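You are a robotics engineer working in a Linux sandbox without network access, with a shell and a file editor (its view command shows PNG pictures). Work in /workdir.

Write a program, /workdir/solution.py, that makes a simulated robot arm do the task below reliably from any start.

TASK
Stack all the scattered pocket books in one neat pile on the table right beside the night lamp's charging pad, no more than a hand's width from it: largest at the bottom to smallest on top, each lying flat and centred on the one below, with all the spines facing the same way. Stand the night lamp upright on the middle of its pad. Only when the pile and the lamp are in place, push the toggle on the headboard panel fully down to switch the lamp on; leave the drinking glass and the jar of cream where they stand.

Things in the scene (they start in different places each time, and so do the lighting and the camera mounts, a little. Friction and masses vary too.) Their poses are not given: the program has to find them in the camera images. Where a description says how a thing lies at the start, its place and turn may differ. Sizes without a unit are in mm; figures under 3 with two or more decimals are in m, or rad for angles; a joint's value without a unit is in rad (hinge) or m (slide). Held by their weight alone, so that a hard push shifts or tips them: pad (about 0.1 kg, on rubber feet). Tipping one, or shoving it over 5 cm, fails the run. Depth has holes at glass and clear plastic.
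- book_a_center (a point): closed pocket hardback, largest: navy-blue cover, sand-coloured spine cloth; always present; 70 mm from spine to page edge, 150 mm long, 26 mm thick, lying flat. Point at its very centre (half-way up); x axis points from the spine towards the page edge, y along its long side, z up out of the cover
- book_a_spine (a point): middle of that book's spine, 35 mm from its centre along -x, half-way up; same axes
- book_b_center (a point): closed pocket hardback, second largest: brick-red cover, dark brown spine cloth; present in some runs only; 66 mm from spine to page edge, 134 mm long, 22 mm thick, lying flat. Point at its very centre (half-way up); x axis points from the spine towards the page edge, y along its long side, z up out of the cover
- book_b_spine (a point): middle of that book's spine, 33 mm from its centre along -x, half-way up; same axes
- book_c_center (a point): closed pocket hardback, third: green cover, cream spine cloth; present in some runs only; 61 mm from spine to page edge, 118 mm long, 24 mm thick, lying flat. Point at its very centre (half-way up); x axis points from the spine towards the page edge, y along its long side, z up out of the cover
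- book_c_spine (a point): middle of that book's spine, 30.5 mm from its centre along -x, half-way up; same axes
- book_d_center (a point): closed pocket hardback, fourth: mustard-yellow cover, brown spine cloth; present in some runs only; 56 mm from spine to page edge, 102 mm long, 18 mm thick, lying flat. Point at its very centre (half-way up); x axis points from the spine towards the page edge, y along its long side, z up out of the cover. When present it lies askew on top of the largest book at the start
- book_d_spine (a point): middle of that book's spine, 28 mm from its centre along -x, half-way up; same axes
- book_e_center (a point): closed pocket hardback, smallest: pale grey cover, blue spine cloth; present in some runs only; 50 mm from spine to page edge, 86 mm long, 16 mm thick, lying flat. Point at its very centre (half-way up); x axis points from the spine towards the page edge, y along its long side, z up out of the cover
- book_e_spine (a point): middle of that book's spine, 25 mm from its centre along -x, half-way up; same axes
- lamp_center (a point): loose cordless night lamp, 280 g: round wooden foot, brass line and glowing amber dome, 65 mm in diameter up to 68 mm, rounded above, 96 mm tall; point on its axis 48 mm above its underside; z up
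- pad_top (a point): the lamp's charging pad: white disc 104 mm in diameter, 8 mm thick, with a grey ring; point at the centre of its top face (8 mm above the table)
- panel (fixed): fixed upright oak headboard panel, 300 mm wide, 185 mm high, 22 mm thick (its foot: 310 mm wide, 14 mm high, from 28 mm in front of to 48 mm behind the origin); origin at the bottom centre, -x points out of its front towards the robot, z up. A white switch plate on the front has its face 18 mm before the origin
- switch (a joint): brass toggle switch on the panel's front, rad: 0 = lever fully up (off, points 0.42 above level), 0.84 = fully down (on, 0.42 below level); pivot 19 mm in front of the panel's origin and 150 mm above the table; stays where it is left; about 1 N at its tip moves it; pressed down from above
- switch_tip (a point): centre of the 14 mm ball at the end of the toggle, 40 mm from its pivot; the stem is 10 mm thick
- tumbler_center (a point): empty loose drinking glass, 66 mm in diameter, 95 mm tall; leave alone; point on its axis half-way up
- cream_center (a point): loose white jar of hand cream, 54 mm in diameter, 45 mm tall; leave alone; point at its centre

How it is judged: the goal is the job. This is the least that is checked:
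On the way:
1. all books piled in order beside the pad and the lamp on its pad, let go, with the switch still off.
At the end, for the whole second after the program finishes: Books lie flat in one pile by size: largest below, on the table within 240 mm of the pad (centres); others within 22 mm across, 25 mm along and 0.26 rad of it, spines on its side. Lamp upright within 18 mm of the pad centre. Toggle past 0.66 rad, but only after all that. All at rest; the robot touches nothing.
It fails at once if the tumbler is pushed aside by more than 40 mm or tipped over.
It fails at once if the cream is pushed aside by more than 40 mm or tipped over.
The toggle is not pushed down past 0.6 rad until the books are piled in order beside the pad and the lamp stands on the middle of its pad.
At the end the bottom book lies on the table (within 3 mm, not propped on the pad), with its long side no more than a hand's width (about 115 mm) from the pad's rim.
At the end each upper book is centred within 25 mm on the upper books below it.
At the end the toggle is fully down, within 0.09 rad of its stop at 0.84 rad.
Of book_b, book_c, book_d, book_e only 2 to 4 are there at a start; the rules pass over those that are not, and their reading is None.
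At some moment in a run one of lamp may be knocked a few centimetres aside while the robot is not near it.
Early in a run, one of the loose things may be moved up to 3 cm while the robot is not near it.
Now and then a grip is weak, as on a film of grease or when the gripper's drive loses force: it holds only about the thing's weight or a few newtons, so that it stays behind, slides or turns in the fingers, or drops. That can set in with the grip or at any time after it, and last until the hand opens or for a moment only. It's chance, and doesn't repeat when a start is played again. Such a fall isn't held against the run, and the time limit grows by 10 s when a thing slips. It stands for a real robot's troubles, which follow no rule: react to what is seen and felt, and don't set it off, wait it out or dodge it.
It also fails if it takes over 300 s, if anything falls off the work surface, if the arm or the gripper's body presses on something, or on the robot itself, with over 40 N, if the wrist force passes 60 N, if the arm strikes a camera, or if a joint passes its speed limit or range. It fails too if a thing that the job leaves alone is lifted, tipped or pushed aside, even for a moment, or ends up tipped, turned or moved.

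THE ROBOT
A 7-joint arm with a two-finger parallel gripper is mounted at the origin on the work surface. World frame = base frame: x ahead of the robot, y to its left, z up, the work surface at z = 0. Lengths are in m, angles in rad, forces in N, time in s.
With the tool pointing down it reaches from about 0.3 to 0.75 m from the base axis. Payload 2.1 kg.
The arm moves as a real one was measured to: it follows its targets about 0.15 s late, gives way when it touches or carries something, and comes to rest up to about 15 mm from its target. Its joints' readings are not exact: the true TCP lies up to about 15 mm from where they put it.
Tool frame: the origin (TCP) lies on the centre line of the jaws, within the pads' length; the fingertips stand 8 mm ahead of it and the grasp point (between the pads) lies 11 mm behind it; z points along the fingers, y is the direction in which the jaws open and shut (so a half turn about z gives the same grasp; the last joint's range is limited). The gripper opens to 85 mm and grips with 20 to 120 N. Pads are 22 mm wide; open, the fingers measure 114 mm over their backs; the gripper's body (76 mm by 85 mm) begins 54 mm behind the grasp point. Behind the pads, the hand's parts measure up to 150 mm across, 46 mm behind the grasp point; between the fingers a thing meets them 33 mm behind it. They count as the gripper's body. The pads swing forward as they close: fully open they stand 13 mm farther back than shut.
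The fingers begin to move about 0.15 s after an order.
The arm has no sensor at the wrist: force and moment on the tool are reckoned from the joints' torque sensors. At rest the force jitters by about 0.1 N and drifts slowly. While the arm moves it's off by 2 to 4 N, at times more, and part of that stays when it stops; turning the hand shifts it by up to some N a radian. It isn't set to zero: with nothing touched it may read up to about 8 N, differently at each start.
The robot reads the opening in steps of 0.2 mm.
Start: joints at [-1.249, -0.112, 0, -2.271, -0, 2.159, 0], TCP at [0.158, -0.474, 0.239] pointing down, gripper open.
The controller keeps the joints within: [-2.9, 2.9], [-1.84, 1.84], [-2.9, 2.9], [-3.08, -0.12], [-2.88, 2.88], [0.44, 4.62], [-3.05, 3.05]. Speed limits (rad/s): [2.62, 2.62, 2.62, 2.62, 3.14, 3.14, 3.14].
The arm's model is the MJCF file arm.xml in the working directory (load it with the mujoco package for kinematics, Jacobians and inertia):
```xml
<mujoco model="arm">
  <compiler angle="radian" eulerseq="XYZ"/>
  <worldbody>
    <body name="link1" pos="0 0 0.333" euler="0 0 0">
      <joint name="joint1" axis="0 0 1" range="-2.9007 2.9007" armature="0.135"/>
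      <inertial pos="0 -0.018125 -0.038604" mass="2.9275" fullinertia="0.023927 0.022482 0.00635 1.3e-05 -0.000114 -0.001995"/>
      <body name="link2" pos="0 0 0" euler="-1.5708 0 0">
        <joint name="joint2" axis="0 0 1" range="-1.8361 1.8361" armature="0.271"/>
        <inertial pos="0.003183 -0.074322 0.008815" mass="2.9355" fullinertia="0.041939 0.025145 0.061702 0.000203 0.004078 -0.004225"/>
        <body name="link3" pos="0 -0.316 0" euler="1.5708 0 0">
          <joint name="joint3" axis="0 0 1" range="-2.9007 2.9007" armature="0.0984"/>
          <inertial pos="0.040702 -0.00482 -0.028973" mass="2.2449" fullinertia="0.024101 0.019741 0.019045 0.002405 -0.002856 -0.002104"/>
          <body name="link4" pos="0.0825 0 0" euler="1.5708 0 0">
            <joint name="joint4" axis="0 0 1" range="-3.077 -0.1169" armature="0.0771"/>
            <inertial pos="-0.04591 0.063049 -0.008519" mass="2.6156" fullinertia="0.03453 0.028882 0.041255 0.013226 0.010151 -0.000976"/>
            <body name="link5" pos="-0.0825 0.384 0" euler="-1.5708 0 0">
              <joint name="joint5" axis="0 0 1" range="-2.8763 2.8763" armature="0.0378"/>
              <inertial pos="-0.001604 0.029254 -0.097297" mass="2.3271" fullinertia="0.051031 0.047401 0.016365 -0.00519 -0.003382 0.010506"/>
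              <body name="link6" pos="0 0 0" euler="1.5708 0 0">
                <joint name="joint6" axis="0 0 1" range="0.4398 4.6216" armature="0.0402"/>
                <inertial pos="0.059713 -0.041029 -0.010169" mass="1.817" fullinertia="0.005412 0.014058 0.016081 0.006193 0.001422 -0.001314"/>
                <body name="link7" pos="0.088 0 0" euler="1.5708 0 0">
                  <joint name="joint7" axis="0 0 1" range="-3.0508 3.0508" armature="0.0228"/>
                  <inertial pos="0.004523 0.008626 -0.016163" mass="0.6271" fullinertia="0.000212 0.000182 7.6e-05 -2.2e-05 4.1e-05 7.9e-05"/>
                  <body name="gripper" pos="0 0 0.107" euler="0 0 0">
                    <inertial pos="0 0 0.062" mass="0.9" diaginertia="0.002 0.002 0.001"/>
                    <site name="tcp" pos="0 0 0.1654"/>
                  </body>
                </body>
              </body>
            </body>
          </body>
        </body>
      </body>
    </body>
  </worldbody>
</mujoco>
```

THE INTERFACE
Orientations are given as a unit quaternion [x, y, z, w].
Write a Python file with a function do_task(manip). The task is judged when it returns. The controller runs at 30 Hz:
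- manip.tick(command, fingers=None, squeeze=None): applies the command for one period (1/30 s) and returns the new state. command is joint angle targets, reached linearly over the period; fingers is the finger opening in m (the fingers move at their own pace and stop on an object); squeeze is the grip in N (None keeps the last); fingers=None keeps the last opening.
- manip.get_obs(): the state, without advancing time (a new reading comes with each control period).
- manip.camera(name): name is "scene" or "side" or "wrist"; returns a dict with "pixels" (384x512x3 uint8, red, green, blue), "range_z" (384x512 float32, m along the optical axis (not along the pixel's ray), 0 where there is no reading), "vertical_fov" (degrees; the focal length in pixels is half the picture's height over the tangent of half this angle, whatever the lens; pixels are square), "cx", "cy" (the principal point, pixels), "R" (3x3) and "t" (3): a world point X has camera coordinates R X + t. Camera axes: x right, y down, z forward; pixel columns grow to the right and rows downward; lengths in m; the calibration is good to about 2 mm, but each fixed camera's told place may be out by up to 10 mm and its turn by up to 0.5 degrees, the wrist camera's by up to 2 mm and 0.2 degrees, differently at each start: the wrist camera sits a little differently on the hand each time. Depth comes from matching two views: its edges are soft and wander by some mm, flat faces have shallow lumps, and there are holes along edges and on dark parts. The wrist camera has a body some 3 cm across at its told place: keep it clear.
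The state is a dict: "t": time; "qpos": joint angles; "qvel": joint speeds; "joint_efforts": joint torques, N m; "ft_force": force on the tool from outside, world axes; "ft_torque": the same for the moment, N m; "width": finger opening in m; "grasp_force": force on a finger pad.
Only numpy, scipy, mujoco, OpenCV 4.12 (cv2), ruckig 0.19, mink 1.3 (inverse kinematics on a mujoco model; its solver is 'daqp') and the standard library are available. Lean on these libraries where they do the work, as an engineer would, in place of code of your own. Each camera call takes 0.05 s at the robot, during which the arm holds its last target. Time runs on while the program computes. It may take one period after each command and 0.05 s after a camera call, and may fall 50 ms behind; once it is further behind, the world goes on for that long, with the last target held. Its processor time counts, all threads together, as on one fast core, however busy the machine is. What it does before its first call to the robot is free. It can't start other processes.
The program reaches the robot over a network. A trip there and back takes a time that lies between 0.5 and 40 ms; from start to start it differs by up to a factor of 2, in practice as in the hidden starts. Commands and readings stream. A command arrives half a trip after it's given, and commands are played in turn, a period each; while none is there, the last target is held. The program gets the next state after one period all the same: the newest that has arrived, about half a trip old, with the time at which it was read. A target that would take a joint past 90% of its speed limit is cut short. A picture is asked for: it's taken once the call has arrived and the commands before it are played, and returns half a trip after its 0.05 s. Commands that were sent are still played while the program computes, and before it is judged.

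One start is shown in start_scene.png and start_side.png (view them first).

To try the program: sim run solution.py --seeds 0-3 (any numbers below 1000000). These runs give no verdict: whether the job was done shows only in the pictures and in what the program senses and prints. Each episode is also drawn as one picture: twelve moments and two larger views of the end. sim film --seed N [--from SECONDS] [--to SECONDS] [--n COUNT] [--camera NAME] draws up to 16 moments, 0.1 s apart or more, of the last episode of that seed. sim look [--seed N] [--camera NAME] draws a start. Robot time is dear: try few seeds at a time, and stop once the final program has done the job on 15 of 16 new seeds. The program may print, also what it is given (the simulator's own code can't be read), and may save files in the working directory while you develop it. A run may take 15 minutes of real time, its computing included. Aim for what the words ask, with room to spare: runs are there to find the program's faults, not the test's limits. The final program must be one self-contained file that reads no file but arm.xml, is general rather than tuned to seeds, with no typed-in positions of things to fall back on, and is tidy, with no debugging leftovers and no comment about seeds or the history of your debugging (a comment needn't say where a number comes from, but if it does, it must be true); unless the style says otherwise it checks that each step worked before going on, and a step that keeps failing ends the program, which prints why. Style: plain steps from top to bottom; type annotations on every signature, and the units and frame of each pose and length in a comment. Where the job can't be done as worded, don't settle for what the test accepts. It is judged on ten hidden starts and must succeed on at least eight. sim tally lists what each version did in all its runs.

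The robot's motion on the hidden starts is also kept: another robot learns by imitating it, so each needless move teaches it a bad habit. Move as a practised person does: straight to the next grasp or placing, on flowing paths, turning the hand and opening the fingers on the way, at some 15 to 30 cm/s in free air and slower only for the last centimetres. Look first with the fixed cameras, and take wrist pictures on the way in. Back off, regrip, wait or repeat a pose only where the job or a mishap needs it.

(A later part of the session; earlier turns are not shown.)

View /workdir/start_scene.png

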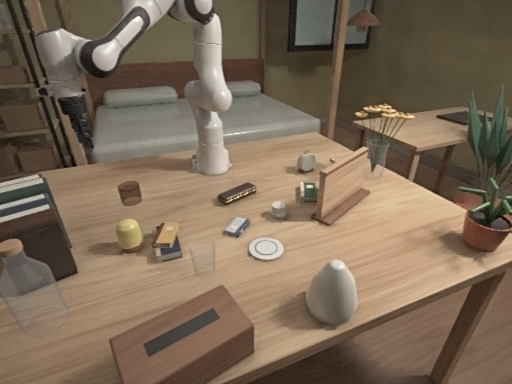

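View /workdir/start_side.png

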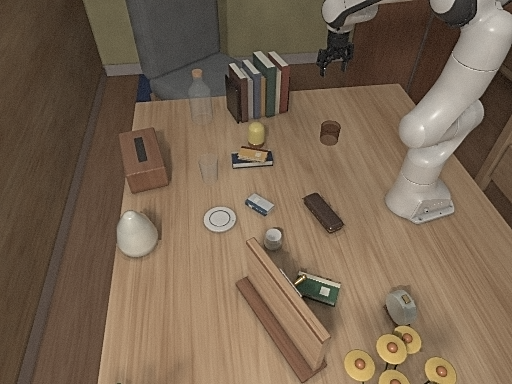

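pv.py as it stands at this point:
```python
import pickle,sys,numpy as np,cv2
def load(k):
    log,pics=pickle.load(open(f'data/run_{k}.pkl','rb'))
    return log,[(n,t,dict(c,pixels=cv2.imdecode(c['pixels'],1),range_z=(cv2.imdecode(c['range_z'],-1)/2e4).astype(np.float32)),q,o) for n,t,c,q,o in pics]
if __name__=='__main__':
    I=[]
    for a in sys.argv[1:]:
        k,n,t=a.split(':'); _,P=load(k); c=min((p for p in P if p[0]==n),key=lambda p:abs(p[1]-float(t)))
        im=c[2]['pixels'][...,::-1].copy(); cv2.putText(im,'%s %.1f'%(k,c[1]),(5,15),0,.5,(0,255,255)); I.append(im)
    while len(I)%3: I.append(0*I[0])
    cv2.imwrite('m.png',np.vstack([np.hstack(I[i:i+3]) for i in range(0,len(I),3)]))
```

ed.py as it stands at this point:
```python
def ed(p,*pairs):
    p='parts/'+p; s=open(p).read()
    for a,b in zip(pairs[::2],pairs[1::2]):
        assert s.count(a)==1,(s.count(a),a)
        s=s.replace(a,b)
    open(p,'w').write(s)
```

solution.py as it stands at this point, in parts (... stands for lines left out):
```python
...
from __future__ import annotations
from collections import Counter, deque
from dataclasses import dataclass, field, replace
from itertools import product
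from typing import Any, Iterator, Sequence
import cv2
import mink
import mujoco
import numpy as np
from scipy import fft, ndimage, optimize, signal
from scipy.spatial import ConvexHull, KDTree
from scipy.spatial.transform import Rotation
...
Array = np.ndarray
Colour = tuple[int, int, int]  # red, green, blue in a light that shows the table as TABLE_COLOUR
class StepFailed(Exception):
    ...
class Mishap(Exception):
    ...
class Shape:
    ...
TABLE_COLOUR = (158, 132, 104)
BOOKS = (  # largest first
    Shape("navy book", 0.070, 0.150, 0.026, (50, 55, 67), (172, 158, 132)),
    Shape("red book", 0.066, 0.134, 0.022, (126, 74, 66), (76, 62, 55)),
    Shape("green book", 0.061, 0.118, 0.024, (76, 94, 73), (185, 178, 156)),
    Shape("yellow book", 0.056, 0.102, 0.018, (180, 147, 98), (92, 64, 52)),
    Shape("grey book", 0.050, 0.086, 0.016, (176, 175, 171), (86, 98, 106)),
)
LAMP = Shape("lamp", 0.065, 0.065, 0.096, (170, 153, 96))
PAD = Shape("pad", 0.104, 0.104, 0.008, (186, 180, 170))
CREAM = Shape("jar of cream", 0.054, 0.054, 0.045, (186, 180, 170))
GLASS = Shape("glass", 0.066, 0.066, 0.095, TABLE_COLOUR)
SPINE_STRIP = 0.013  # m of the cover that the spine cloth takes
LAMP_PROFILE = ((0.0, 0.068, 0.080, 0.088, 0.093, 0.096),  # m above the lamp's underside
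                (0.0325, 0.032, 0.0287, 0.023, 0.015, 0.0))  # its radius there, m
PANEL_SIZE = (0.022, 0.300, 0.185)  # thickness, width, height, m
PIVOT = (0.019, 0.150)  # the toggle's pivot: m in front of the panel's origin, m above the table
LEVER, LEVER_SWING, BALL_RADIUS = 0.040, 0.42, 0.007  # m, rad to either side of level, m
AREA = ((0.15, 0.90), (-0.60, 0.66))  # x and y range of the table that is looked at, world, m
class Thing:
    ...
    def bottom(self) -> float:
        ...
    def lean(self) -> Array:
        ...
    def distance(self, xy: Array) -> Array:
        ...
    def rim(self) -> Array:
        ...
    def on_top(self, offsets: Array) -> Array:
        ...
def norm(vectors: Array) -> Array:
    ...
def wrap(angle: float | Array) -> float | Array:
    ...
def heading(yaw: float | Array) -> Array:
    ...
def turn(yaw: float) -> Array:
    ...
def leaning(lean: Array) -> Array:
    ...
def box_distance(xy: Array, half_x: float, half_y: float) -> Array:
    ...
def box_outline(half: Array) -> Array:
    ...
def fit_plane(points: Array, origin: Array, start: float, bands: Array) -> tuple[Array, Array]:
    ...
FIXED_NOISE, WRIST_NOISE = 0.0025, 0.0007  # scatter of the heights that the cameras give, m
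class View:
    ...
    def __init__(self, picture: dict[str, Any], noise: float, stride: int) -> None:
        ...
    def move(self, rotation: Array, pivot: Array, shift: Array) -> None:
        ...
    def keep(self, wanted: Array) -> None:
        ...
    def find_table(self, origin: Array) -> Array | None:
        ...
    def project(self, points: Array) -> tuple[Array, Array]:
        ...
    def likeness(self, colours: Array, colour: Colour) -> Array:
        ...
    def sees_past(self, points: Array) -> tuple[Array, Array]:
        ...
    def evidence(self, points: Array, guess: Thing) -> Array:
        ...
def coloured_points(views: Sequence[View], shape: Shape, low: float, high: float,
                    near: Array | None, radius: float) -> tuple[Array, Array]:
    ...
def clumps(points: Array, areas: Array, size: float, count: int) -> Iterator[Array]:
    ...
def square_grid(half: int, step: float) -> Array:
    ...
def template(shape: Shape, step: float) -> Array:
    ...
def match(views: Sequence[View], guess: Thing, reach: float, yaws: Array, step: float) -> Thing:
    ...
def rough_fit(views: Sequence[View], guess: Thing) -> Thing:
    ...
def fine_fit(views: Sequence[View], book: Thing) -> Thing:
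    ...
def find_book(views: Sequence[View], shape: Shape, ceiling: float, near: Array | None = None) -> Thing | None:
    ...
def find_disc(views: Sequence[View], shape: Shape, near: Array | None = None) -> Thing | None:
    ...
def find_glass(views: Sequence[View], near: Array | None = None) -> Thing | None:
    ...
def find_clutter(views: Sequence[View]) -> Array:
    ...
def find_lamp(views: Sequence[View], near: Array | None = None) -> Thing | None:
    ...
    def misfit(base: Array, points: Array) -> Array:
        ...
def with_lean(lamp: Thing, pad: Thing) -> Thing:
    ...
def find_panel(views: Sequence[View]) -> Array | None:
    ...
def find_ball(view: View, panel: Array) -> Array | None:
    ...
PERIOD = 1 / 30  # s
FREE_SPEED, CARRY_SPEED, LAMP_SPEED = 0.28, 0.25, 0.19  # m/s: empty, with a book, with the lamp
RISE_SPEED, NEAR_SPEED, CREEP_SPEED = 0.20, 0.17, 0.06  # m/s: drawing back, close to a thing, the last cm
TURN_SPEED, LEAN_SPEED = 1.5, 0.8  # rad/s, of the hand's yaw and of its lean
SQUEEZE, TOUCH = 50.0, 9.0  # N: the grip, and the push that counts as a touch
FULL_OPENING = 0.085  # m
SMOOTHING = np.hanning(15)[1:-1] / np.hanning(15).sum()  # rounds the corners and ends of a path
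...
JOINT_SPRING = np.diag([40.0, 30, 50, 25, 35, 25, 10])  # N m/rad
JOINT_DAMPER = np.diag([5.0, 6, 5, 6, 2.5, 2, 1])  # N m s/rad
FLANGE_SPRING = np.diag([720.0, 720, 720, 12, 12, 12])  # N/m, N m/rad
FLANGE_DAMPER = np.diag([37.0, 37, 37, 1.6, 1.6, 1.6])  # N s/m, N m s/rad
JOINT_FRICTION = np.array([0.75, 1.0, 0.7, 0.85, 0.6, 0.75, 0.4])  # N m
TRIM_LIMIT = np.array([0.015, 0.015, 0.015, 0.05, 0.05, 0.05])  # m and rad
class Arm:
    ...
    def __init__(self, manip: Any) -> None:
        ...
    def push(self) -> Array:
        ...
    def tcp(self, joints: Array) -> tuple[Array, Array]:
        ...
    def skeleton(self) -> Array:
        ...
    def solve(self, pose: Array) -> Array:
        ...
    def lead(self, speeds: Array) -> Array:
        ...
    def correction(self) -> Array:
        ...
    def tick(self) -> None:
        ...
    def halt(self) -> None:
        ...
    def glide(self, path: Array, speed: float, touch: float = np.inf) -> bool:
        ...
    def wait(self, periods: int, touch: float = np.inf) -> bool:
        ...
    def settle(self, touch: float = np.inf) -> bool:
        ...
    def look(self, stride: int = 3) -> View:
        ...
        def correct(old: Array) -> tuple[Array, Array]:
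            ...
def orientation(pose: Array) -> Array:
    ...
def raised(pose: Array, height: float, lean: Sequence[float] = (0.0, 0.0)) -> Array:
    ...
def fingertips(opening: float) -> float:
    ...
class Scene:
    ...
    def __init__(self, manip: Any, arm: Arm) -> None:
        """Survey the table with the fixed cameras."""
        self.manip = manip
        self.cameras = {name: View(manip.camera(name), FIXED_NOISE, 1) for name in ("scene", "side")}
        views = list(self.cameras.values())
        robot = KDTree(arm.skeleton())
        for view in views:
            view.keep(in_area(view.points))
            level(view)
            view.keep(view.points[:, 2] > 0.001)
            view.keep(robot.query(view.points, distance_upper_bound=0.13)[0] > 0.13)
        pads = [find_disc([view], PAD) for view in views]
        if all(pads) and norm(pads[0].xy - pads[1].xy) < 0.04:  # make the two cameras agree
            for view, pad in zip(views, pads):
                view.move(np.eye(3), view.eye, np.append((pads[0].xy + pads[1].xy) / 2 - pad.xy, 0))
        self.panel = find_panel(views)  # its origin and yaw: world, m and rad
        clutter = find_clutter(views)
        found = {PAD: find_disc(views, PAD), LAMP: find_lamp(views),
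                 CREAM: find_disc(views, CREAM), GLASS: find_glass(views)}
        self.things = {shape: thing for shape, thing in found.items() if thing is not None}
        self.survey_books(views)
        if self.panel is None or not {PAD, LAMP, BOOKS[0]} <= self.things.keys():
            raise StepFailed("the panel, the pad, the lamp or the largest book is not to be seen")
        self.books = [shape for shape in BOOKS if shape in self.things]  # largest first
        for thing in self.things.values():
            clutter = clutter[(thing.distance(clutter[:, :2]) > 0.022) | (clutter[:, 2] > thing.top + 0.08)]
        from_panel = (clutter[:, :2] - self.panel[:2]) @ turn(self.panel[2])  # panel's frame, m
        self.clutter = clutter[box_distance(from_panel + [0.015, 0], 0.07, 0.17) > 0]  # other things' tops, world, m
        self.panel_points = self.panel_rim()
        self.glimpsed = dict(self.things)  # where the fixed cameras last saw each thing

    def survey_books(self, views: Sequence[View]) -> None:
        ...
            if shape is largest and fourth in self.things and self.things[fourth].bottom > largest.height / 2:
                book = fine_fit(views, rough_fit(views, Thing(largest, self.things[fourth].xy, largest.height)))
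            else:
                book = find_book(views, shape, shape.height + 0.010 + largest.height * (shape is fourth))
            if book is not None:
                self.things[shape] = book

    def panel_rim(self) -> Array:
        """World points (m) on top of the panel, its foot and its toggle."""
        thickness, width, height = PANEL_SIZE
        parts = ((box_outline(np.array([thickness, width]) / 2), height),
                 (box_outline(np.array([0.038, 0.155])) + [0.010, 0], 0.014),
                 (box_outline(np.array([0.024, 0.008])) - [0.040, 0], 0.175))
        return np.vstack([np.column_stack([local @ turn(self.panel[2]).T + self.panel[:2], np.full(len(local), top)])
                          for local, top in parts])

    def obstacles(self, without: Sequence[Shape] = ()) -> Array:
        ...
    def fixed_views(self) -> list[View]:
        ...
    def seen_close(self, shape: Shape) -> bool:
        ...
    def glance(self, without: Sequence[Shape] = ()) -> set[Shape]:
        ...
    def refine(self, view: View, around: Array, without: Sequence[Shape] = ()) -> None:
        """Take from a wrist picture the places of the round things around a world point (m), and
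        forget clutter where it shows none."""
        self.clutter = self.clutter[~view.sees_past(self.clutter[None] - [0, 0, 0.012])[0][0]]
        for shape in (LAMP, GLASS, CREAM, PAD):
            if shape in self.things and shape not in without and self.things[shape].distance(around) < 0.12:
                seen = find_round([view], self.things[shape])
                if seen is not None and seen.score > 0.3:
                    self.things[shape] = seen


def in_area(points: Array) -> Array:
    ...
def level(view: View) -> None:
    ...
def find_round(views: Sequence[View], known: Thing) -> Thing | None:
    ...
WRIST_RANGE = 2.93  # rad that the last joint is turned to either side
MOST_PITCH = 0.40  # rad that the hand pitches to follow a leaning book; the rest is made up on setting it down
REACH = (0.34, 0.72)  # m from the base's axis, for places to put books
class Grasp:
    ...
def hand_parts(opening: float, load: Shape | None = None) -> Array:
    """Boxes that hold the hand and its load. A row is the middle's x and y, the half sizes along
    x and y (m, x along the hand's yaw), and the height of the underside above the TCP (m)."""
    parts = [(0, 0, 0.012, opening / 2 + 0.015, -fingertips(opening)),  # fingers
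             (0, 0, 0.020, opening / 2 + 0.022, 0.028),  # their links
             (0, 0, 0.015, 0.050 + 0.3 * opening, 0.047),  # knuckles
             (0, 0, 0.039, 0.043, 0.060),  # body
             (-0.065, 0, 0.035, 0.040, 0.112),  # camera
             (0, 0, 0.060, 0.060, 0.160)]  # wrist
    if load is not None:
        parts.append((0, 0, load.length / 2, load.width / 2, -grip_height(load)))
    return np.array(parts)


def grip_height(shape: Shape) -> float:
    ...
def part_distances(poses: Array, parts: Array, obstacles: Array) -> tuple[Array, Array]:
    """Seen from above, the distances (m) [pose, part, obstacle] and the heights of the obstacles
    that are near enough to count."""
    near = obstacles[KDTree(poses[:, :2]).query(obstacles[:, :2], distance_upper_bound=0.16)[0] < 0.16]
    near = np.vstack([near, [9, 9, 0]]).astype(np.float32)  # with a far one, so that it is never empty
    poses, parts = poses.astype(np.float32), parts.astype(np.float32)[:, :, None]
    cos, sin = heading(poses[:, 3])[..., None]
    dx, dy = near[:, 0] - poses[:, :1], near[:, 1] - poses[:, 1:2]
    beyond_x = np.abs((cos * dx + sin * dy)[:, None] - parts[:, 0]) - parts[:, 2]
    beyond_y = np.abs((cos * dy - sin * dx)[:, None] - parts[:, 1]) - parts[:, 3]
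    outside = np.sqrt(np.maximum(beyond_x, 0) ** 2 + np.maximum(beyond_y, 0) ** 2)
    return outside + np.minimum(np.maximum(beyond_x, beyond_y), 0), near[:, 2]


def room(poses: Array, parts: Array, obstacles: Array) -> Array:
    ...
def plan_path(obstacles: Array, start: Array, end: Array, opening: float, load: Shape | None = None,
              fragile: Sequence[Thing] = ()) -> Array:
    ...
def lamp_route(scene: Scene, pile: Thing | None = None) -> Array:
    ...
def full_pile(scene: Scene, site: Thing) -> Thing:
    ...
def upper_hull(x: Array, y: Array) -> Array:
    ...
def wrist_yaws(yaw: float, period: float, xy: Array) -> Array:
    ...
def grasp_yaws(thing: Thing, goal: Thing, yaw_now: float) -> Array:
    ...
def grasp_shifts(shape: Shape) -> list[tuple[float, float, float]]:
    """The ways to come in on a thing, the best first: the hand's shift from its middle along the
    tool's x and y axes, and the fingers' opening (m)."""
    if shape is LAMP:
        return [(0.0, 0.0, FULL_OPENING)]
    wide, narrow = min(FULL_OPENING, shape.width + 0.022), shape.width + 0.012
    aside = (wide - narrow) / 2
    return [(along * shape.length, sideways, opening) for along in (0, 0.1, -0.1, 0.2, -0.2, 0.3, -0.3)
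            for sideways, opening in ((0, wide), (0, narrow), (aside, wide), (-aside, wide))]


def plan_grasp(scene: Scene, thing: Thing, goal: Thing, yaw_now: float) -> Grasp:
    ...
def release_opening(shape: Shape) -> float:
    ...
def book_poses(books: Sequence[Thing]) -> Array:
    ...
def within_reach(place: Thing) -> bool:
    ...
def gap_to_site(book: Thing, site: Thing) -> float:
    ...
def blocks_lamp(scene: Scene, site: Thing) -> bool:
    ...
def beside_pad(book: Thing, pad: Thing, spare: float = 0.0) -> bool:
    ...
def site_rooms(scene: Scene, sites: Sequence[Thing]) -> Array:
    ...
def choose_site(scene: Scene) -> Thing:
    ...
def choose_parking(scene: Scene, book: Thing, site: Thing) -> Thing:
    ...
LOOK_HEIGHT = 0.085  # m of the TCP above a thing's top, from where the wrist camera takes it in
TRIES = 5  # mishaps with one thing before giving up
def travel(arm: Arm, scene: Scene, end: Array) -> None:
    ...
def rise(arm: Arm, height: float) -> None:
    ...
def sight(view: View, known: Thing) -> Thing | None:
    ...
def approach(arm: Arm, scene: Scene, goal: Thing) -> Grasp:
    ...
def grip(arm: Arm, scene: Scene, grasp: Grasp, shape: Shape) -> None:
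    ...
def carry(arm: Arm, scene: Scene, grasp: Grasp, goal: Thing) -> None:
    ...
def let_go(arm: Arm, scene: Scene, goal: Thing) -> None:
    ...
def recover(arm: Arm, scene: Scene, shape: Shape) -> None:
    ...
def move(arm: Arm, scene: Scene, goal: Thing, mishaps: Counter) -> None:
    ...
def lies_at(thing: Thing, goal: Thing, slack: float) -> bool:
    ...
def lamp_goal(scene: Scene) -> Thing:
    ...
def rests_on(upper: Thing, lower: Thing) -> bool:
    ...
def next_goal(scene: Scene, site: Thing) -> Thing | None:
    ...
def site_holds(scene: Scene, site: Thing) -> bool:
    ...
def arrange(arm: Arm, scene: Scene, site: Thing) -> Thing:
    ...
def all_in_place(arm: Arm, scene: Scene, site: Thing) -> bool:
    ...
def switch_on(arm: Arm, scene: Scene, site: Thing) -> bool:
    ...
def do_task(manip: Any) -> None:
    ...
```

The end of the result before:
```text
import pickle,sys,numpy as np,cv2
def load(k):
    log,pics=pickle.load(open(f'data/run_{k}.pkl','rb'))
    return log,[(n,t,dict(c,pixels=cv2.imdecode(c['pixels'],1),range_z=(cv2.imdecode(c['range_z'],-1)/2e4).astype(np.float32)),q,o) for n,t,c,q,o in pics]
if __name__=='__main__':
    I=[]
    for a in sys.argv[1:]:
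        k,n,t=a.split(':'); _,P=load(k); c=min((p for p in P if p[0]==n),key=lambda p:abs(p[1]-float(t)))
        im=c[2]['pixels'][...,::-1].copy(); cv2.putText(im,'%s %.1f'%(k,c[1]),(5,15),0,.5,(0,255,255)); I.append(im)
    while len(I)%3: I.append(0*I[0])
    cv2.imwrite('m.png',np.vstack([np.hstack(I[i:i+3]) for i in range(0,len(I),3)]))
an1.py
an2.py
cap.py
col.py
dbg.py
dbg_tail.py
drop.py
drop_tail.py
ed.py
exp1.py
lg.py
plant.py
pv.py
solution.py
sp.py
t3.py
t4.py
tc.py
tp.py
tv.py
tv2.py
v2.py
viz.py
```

```bash
cd /workdir; export OPENBLAS_NUM_THREADS=1; cat > re1.py <<'E'
import sys,pickle,numpy as np
from pv import load
from solution import *
np.set_printoptions(precision=3,suppress=True,linewidth=200)
class M:
    def __init__(s,k):
        s.log,s.P=load(k)
    def get_obs(s): return s.log[0]
    def camera(s,n): return next(p[2] for p in s.P if p[0]==n)
def sc(k):
    m=M(k); a=Arm(m); return m,a,Scene(m,a)
if __name__=='__main__':
  for k in sys.argv[1:]:
    m,a,S=sc(k); print(k,'panel',S.panel)
    for t in S.things.values(): print('  ',t.shape.name,t.xy,round(t.top,3),round(np.degrees(t.yaw)),round(t.score,2),t.slope,'panel frame',(t.xy-S.panel[:2])@turn(S.panel[2]))
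E
python re1.py 564650 21680
python - <<'E'
import pickle
from re1 import *
class M2:
    def __init__(s,d): s.d=d
    def get_obs(s): return s.d['obs']
    def camera(s,n): return s.d[n]
for s in range(36):
    m=M2(pickle.load(open(f'data/s{s}.pkl','rb'))); S=Scene(m,Arm(m))
    o=[]
    for b in S.books:
        t=S.things[b]; l=(t.xy-S.panel[:2])@turn(S.panel[2])
        if l[0]>-.17 and abs(l[1])<.25: o.append((b.name[:4],(l*1e3).round().tolist(),round(np.degrees(wrap(t.yaw-S.panel[2])))))
    if o: print(s,o)
E
python pv.py 21680:wrist:31.8 21680:wrist:32.8 21680:scene:0 21680:side:0 564650:scene:0 564650:side:0
```

View /workdir/m.png

```text
564650 panel [0.511 0.384 0.537]
   pad [0.625 0.008] 0.008 0 0.73 [0. 0.] panel frame [-0.094 -0.382]
   lamp [ 0.489 -0.353] 0.094 0 0.9 [0. 0.] panel frame [-0.396 -0.622]
   jar of cream [0.67  0.172] 0.045 0 0.57 [0. 0.] panel frame [ 0.028 -0.264]
   glass [ 0.573 -0.24 ] 0.095 0 0.98 [0. 0.] panel frame [-0.266 -0.568]
   navy book [0.514 0.128] 0.026 105 0.59 [0. 0.] panel frame [-0.129 -0.222]
   red book [0.432 0.258] 0.022 -96 0.6 [0. 0.] panel frame [-0.132 -0.068]
   grey book [ 0.412 -0.183] 0.016 -114 0.66 [0. 0.] panel frame [-0.375 -0.437]
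21680 panel [0.567 0.413 0.501]
   pad [0.604 0.041] 0.008 0 0.74 [0. 0.] panel frame [-0.147 -0.343]
   lamp [ 0.51  -0.384] 0.094 0 0.92 [0. 0.] panel frame [-0.433 -0.671]
   jar of cream [0.453 0.228] 0.045 0 0.62 [0. 0.] panel frame [-0.189 -0.107]
   glass [ 0.594 -0.213] 0.095 0 0.98 [0. 0.] panel frame [-0.277 -0.561]
   yellow book [ 0.379 -0.264] 0.045 81 0.55 [0. 0.] panel frame [-0.49  -0.502]
   navy book [ 0.363 -0.263] 0.026 -105 0.2 [0. 0.] panel frame [-0.503 -0.494]
   red book [0.495 0.13 ] 0.022 -45 0.58 [0. 0.] panel frame [-0.199 -0.213]
   green book [ 0.507 -0.143] 0.024 111 0.54 [0. 0.] panel frame [-0.32  -0.458]
   grey book [0.483 0.346] 0.017 -147 0.53 [0. 0.] panel frame [-0.106 -0.018]
2 [('grey', [-113.0, -46.0], 68)]
5 [('gree', [-125.0, -56.0], 25), ('grey', [-167.0, -232.0], -176)]
6 [('red ', [-161.0, 25.0], -96), ('grey', [-163.0, -202.0], -24)]
8 [('red ', [-146.0, 71.0], -122)]
14 [('navy', [-122.0, -0.0], 25), ('yell', [-134.0, 13.0], -41)]
17 [('red ', [-155.0, -53.0], -142)]
18 [('gree', [-137.0, 39.0], 92), ('grey', [-104.0, -240.0], 143)]
19 [('red ', [-159.0, -78.0], -101), ('gree', [-147.0, -217.0], 112)]
20 [('red ', [-164.0, 52.0], -101)]
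21 [('grey', [-138.0, -38.0], 146)]
22 [('red ', [-163.0, -138.0], -77)]
23 [('navy', [-157.0, -75.0], 39)]
25 [('yell', [-165.0, -233.0], 70), ('grey', [-147.0, 4.0], -8)]
28 [('red ', [-165.0, -231.0], -108)]
29 [('navy', [-136.0, -194.0], 71), ('yell', [-143.0, -191.0], 38)]
31 [('navy', [-140.0, 52.0], 86), ('yell', [-128.0, 51.0], 113)]
35 [('gree', [-150.0, 17.0], 6)]
```

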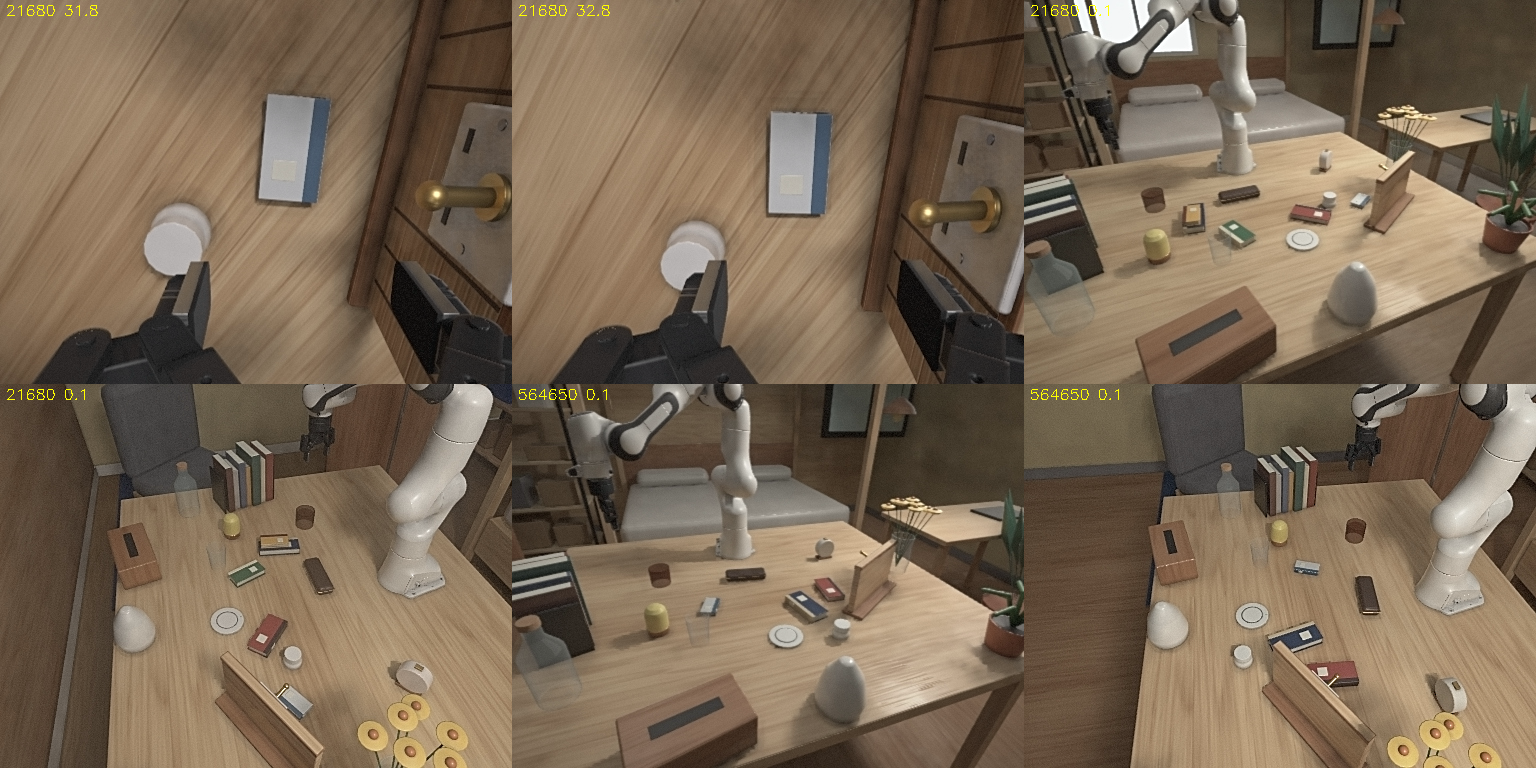

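```bash
cd /workdir; export OPENBLAS_NUM_THREADS=1; cat > hm.py <<'E'
import glob,os
from re1 import *
import cv2
ks=[f[9:-4] for f in sorted(glob.glob('data/run_*.pkl'),key=os.path.getmtime)][-12:]
A=[];C=[]
for k in ks:
    try: m,a,S=sc(k)
    except Exception as e: print(k,e); continue
    for n,t,c,q,o in m.P:
        if n=='wrist' or t<3: continue
        f=S.cameras[n]; v=View({**c,'R':f.rotation,'t':-f.rotation@f.eye},FIXED_NOISE,1)
        T=a.tcp(q+o)[0]; L=(v.points-T[:3,3])@T[:3,:3]; L[:,2]*=-1
        sel=(norm(L[:,:2])<.13)&(L[:,2]>.03)&(L[:,2]<.24)
        if sel.sum()<100: continue
        L=L[sel]
        # centre on the round wrist
        w=L[(L[:,2]>.222)&(L[:,2]<.24)&(norm(L[:,:2])<.07)]
        if len(w)<20: continue
        r=optimize.least_squares(lambda c:norm(w[:,:2]-c)-.044,[0,0],loss='soft_l1',f_scale=.002)
        if norm(r.x)>.015: continue
        L[:,:2]-=r.x
        A.append(L)
A=np.vstack(A); print(len(A)); I=[]
for z in range(40,220,10):
    P=A[(A[:,2]*1e3>=z)&(A[:,2]*1e3<z+10)]
    H=np.histogram2d(P[:,1]*1e3,P[:,0]*1e3,[np.arange(-130,131,2)]*2)[0]
    im=cv2.resize(np.clip(H*255/np.quantile(H[H>0],.95),0,255).astype(np.uint8),None,fx=2,fy=2,interpolation=0); im=cv2.cvtColor(im,8)
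    for r in (40,60,80): cv2.circle(im,(130,130),r,(0,120,0),1)
    cv2.putText(im,str(z),(3,15),0,.5,(0,255,255)); I.append(im)
cv2.imwrite('m.png',np.vstack([np.hstack(I[i:i+6]) for i in range(0,18,6)]))
E
python hm.py
```

View /workdir/m.png

```text
539337
```

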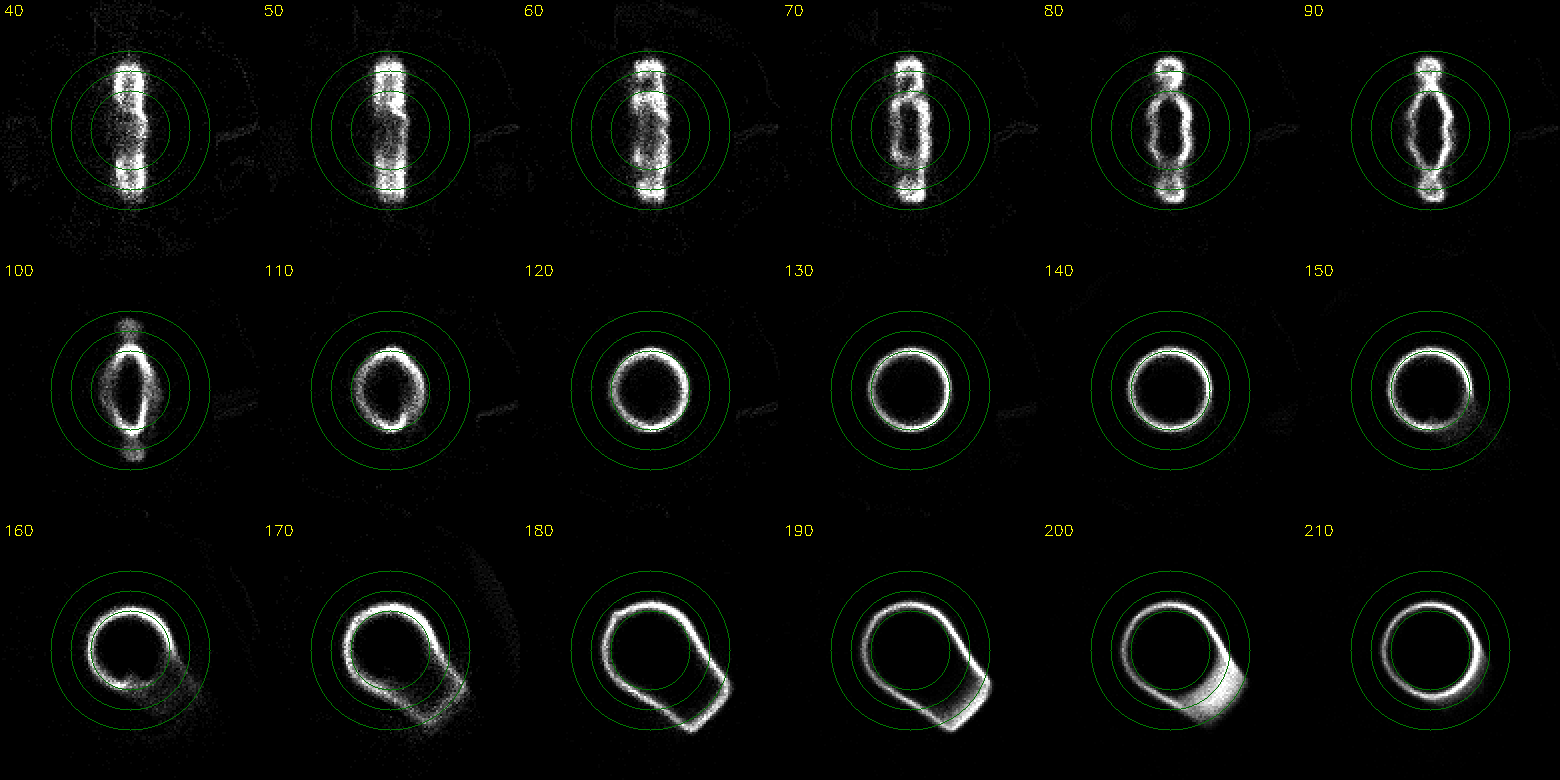

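```bash
cd /workdir; export OPENBLAS_NUM_THREADS=1; python - <<'E'
from ed import ed
ed('4_world.py',
'''    """Boxes that hold the hand and its load. A row is the middle's x and y, the half sizes along
    x and y (m, x along the hand's yaw), and the height of the underside above the TCP (m)."""
    parts = [(0, 0, 0.012, opening / 2 + 0.015, -fingertips(opening)),  # fingers
             (0, 0, 0.020, opening / 2 + 0.022, 0.028),  # their links
             (0, 0, 0.015, 0.050 + 0.3 * opening, 0.047),  # knuckles
             (0, 0, 0.039, 0.043, 0.060),  # body
             (-0.065, 0, 0.035, 0.040, 0.112),  # camera
             (0, 0, 0.060, 0.060, 0.160)]  # wrist
    if load is not None:
        parts.append((0, 0, load.length / 2, load.width / 2, -grip_height(load)))
''','''    """Rounded boxes that hold the hand and its load. A row is the middle's x and y, the half sizes
    along x and y (x along the hand's yaw), the underside's height above the TCP, and the corners'
    radius, all in m."""
    parts = [(0, 0, 0.012, opening / 2 + 0.015, -fingertips(opening), 0),  # fingers
             (0, 0, 0.020, opening / 2 + 0.022, 0.028, 0),  # their links
             (0, 0, 0.015, 0.054 + 0.27 * opening, 0.047, 0),  # knuckles
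             (0, 0, 0.039, 0.043, 0.060, 0.034),  # body
             (-0.065, 0, 0.035, 0.040, 0.112, 0.025),  # camera
             (0, 0, 0.047, 0.047, 0.165, 0.047),  # wrist
             (0.042, -0.042, 0.038, 0.038, 0.170, 0.038)]  # the lug on the wrist
    if load is not None:
        parts.append((0, 0, load.length / 2, load.width / 2, -grip_height(load), 0))
''',
'''- parts[:, 0]) - parts[:, 2]''','''- parts[:, 0]) - parts[:, 2] + parts[:, 5]''',
'''- parts[:, 1]) - parts[:, 3]''','''- parts[:, 1]) - parts[:, 3] + parts[:, 5]''',
'''beyond_y), 0), near[:, 2]''','''beyond_y), 0) - parts[:, 5], near[:, 2]''',
'''    return [(along * shape.length, sideways, opening) for along in (0, 0.1, -0.1, 0.2, -0.2, 0.3, -0.3)
''','''    most = min(0.045, shape.length / 2 - 0.010)
    return [(share * most, sideways, opening) for share in (0, 0.25, -0.25, 0.5, -0.5, 0.75, -0.75, 1, -1)
''',
'''        self.panel = find_panel(views)  # its origin and yaw: world, m and rad
        clutter = find_clutter(views)
''','''        self.panel = find_panel(views)  # its origin and yaw: world, m and rad
        if self.panel is None:
            raise StepFailed("the panel is not to be seen")
        clutter = find_clutter(views)
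        for view in views:  # its oak looks much like the yellow book
            view.keep(self.panel_distance(view.points) > 0.010)
''',
'''        if self.panel is None or not {PAD, LAMP, BOOKS[0]} <= self.things.keys():
            raise StepFailed("the panel, the pad, the lamp or the largest book is not to be seen")
''','''        if not {PAD, LAMP, BOOKS[0]} <= self.things.keys():
            raise StepFailed("the pad, the lamp or the largest book is not to be seen")
''',
'''        from_panel = (clutter[:, :2] - self.panel[:2]) @ turn(self.panel[2])  # panel's frame, m
        self.clutter = clutter[box_distance(from_panel + [0.015, 0], 0.07, 0.17) > 0]  # other things' tops, world, m
        self.panel_points = self.panel_rim()
''','''        by_toggle = norm(clutter[:, :2] - self.ball_place()) < 0.035
        self.clutter = clutter[(self.panel_distance(clutter) > 0.02) & ~by_toggle]  # other things' tops, world, m
        self.panel_points = self.panel_rim()
''',
'''    def panel_rim(self)''','''    def panel_distance(self, points: Array) -> Array:
        """Distance (m, negative inside) of world points from the panel's foot as seen from above."""
        return box_distance((points[:, :2] - self.panel[:2]) @ turn(self.panel[2]) - FOOT[:2], *FOOT[2:4])

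    def ball_place(self) -> Array:
        """Where the toggle's ball is as seen from above (world, m), whether it is up or down."""
        return self.panel[:2] - heading(self.panel[2]) * (PIVOT[0] + LEVER * np.cos(LEVER_SWING))

    def panel_rim(self)''',
'''(box_outline(np.array([0.038, 0.155])) + [0.010, 0], 0.014),''','''(box_outline(np.array(FOOT[2:4])) + FOOT[:2], FOOT[4]),''',
'''        """Take from a wrist picture the places of the round things around a world point (m), and
        forget clutter where it shows none."""
''','''        """Take from a wrist picture the places of the toggle and the round things around a world
        point (m), and forget clutter where it shows none."""
        if norm(self.ball_place() - around) < 0.13 and (ball := find_ball(view, self.panel)) is not None:
            self.panel[:2] += ball[:2] - self.ball_place()
            self.panel_points = self.panel_rim()
''')
ed('1_head.py','''PIVOT = (''','''FOOT = (0.010, 0.0, 0.038, 0.155, 0.014)  # the panel's foot in the panel's frame: middle, half sizes, height, m
PIVOT = (''')
E
cat parts/*.py > solution.py
python - <<'E'
from re1 import *
import solution
m,a,S=sc('21680')
for n,t,c,q,o in m.P:
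    if n=='wrist':
        T=a.tcp(q)[0]; e=-np.array(c['R']).T@c['t']; print('cam in tool',(e-T[:3,3])@T[:3,:3]); break
def view(p,stride=3):
    n,t,c,q,o=p; v=View(c,WRIST_NOISE,stride); old=a.tcp(q)[0]; new=a.tcp(q+o)[0]; v.move(new[:3,:3]@old[:3,:3].T,old[:3,3],new[:3,3]-old[:3,3]); v.find_table(new[:2,3]); return v
print(S.ball_place())
for p in m.P:
    if p[0]=='wrist' and p[1]>31: print(round(p[1],1),find_ball(view(p),S.panel),find_ball(view(p,1),S.panel), a.tcp(p[3])[0][:3,3])
v=view([p for p in m.P if p[0]=='wrist' and p[1]>31][0]); b=sight(v,S.things[BOOKS[4]]); S.refine(v,b.xy,[BOOKS[4]])
print(plan_grasp(S,b,Thing(BOOKS[4],np.array([.672,-.07]),.106,np.radians(-48)),0.7), b.xy)
E
python tp.py 0 36 | cut -c1-170
```

```text
cam in tool [-0.08   0.018 -0.135]
[0.519 0.386]
31.8 None None [0.487 0.341 0.202]
32.8 None None [0.486 0.347 0.212]
33.1 None None [0.485 0.348 0.204]
34.1 None None [0.484 0.353 0.211]
34.4 None None [0.482 0.352 0.204]
35.4 None None [0.484 0.354 0.211]
35.7 None None [0.482 0.353 0.204]
36.7 None None [0.484 0.354 0.211]
37.0 None None [0.482 0.353 0.203]
38.0 None None [0.484 0.354 0.211]
38.3 [0.516 0.389 0.164] None [0.482 0.353 0.204]
Grasp(pick=array([ 0.495,  0.323,  0.009, -1.012]), place=array([ 0.697, -0.048,  0.099,  0.733]), pick_lean=array([0., 0.]), place_lean=array([-0.,  0.]), opening=0.07200000000000001, room=np.float32(0.006457599)) [0.481 0.354]
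0 0.31 0.58 0.62 0.60 0.56 | 0.49 0.10 0.03 0.015 ['yel r31 o0 z69', 'nav r23 o0 z58', 'red r60 o0 z80', 'gre r31 o0 z97', 'yel r31 o0 z115', 'gre r58 o0 z134', 'lam r31 
1 0.33  --  0.64 0.60 0.67 | 0.62 0.06 0.03 0.034 ['yel r49 o0 z69', 'nav r38 o0 z64', 'gre r50 o0 z83', 'yel r42 o0 z93', 'gre r43 o0 z113', 'lam r35 o0 z85']
2 0.36  --  0.55 0.56 0.58 | 0.52 0.08 0.04 0.066 ['yel r32 o0 z68', 'nav r23 o0 z52', 'gre r50 o0 z82', 'yel r31 o0 z93', 'gre r17 o8 z113', 'lam r30 o0 z85']
3 0.33 0.58  --  0.62 0.51 | 0.59 0.08 0.04 0.065 ['yel r21 o0 z69', 'nav r15 o23 z50', 'red r60 o0 z72', 'yel r44 o0 z92', 'gre r59 o0 z111', 'lam r60 o0 z85']
4 0.26 0.64  --  0.54  --  | 0.54 0.07 0.04 0.100 ['yel r37 o0 z67', 'nav r10 o0 z66', 'red r60 o0 z73', 'yel r36 o0 z91', 'lam r25 o0 z85']
5 0.34 0.58 0.65 0.51 0.66 | 0.58 0.19 0.05 0.062 ['yel r31 o0 z131', 'nav r23 o0 z74', 'red r37 o0 z80', 'gre r9 o45 z95', 'yel r30 o0 z131', 'gre r18 o0 z134', 'lam r31
6 0.24 0.46  --  0.57 0.47 | 0.63 0.19 0.05 0.234 ['yel r25 o0 z69', 'nav r13 o23 z62', 'red r24 o0 z80', 'yel r39 o0 z95', 'gre r12 o33 z110', 'lam r28 o0 z85']
7 0.34  --  0.66 0.65 0.56 | 0.67 0.07 0.03 0.016 ['yel r18 o0 z73', 'nav r13 o0 z79', 'gre r55 o0 z75', 'yel r57 o0 z93', 'gre r44 o0 z113', 'lam r42 o0 z85']
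8 0.22 0.47 0.66 0.49 0.56 | 0.52 0.11 0.03 0.104 ['yel r54 o0 z67', 'nav r15 o0 z66', 'red r31 o0 z80', 'gre r33 o0 z91', 'yel r60 o0 z115', 'gre r60 o0 z134', 'lam r31 
9 0.31 0.54 0.64 0.54 0.53 | 0.61 0.19 0.04 0.074 ['yel r20 o0 z131', 'nav r14 o0 z129', 'red r60 o0 z73', 'gre r60 o0 z97', 'yel r34 o0 z115', 'gre r48 o0 z134', 'lam r3
10 0.21 0.50 0.61 0.55 0.44 | 0.47 0.09 0.03 0.072 ['yel r30 o0 z81', 'nav r38 o0 z66', 'red r23 o0 z74', 'gre r51 o0 z97', 'yel r43 o0 z115', 'gre r49 o0 z134', 'lam r44
11 0.32 0.55 0.70 0.62 0.52 | 0.83 0.29 0.05 0.107 ['yel r31 o0 z69', 'nav r22 o0 z53', 'red r14 o0 z81', 'gre r24 o0 z94', 'yel r60 o0 z115', 'gre r60 o0 z134', 'lam r22
12 0.33 0.60 0.74 0.58 0.60 | 0.49 0.12 0.04 0.046 ['yel r40 o0 z68', 'nav r23 o0 z66', 'red r60 o0 z79', 'gre r13 o45 z91', 'yel r60 o0 z115', 'gre r55 o0 z134', 'lam r4
13 0.35 0.52 0.69 0.66 0.58 | 0.53 0.14 0.06 0.051 ['yel r29 o0 z69', 'nav r24 o0 z55', 'red r20 o0 z80', 'gre r54 o0 z97', 'yel r27 o0 z115', 'gre r43 o0 z134', 'lam r46
14 0.27 0.63  --  0.55  --  | 0.47 0.07 0.04 0.024 ['yel r15 o5 z70', 'nav r14 o22 z58', 'lam r60 o0 z95', 'red r38 o0 z77', 'yel r41 o0 z91']
15 0.34  --  0.64 0.61 0.61 | 0.52 0.10 0.04 0.091 ['yel r38 o0 z67', 'nav r13 o11 z47', 'gre r22 o0 z81', 'yel r60 o0 z93', 'gre r19 o0 z112', 'lam r48 o0 z85']
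16 0.52 0.55 0.69  --   --  | 0.58 0.12 0.04 0.019 ['nav r23 o0 z66', 'red r60 o0 z80', 'gre r25 o0 z91', 'lam r26 o0 z85']
17 0.28 0.63  --  0.59 0.57 | 0.52 0.09 0.03 0.014 ['yel r30 o0 z70', 'nav r23 o0 z63', 'red r23 o0 z80', 'yel r29 o0 z96', 'gre r48 o0 z110', 'lam r48 o0 z85']
18 0.25 0.64 0.47 0.58 0.54 | 0.49 0.23 0.06 0.084 ['yel r27 o0 z69', 'nav r24 o0 z66', 'red r55 o0 z79', 'gre r14 o22 z97', 'yel r60 o0 z115', 'gre r50 o0 z134', 'lam r3
19 0.36 0.56 0.67 0.58 0.56 | 0.56 0.13 0.04 0.037 ['yel r41 o0 z68', 'nav r23 o0 z57', 'red r48 o0 z81', 'gre r14 o0 z93', 'yel r46 o0 z115', 'gre r26 o0 z134', 'lam r31
20 0.31 0.63 0.65 0.57 0.67 | 0.59 0.09 0.03 0.030 ['yel r45 o0 z67', 'nav r18 o0 z60', 'red r28 o0 z80', 'gre r42 o0 z97', 'yel r33 o0 z115', 'gre r11 o33 z134', 'lam r4
21 0.31 0.49 0.71 0.57 0.61 | 0.67 0.09 0.06 0.039 ['yel r32 o0 z67', 'nav r17 o0 z65', 'red r29 o0 z70', 'gre r60 o0 z91', 'yel r58 o0 z115', 'gre r7 o25 z134', 'lam r31
22 0.22 0.47 0.59 0.59 0.48 | 0.59 0.09 0.04 0.041 ['yel r35 o0 z70', 'nav r38 o0 z60', 'red r42 o0 z71', 'gre r50 o0 z97', 'yel r51 o0 z115', 'gre r26 o0 z134', 'lam r46
23 0.55  --  0.66  --  0.49 | 0.77 0.19 0.06 0.019 ['nav r38 o0 z65', 'gre r60 o0 z73', 'gre r33 o0 z95', 'lam r32 o0 z85']
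24 0.61 0.55  --   --  0.54 | 0.73 0.10 0.04 0.021 ['nav r14 o1 z45', 'red r60 o0 z73', 'gre r50 o0 z95', 'lam r30 o0 z85']
25 0.27 0.52 0.64 0.62 0.49 | 0.55 0.08 0.03 0.037 ['yel r29 o0 z69', 'nav r31 o0 z52', 'red r60 o0 z74', 'gre r60 o0 z97', 'yel r29 o0 z115', 'gre r13 o5 z134', 'lam r46
26 0.25 0.53 0.61 0.55 0.54 | 0.47 0.08 0.04 0.063 ['yel r43 o0 z68', 'red r16 o0 z52', 'gre r57 o0 z48', 'lam r60 o0 z91', 'nav r13 o11 z66', 'red r38 o0 z69', 'gre r39 
27 0.36 0.67 0.70 0.49  --  | 0.50 0.06 0.03 0.037 ['yel r33 o0 z68', 'nav r15 o0 z66', 'red r60 o0 z73', 'gre r60 o0 z94', 'yel r60 o0 z115', 'lam r50 o0 z85']
28 0.27 0.63 0.65 0.59 0.58 | 0.50 0.11 0.04 0.102 ['yel r28 o0 z68', 'gre r14 o5 z54', 'red r22 o0 z46', 'lam r37 o0 z99', 'nav r38 o0 z76', 'red r38 o0 z70', 'gre r24 o
29 0.30 0.59 0.69 0.67 0.53 | 0.49 0.08 0.04 0.049 ['yel r54 o0 z70', 'nav r37 o0 z52', 'red r52 o0 z80', 'gre r13 o34 z92', 'yel r55 o0 z115', 'gre r60 o0 z134', 'lam r6
30 0.32 0.52  --  0.62  --  | 0.53 0.05 0.04 0.023 ['yel r45 o0 z75', 'nav r13 o0 z58', 'red r13 o34 z80', 'yel r59 o0 z95', 'lam r60 o0 z85']
31 0.25 0.59 0.59 0.54 0.47 | 0.83 0.17 0.06 0.093 ['yel r18 o0 z71', 'nav r22 o22 z79', 'red r50 o0 z71', 'gre r21 o0 z92', 'yel r60 o0 z115', 'gre r19 o0 z134', 'lam r3
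32 0.29 0.65  --  0.62 0.53 | 0.46 0.10 0.03 0.106 ['yel r55 o0 z70', 'lam r35 o0 z99', 'nav r38 o0 z52', 'red r38 o0 z81', 'yel r41 o0 z91', 'gre r53 o0 z110']
33 0.24 0.61 0.57 0.65 0.58 | 0.78 0.15 0.03 0.045 ['yel r29 o0 z67', 'nav r31 o0 z50', 'red r60 o0 z80', 'gre r60 o0 z94', 'yel r41 o0 z115', 'gre r60 o0 z134', 'lam r46
34 0.46 0.52  --   --  0.42 | 0.60 0.11 0.05 0.041 ['nav r38 o0 z58', 'red r13 o45 z80', 'gre r36 o0 z98', 'lam r58 o0 z85']
35 0.41 0.60 0.71 0.53 0.60 | 0.59 0.09 0.05 0.086 ['yel r59 o0 z67', 'nav r28 o0 z44', 'red r58 o0 z72', 'gre r13 o5 z97', 'yel r58 o0 z115', 'gre r60 o0 z134', 'lam r46
```

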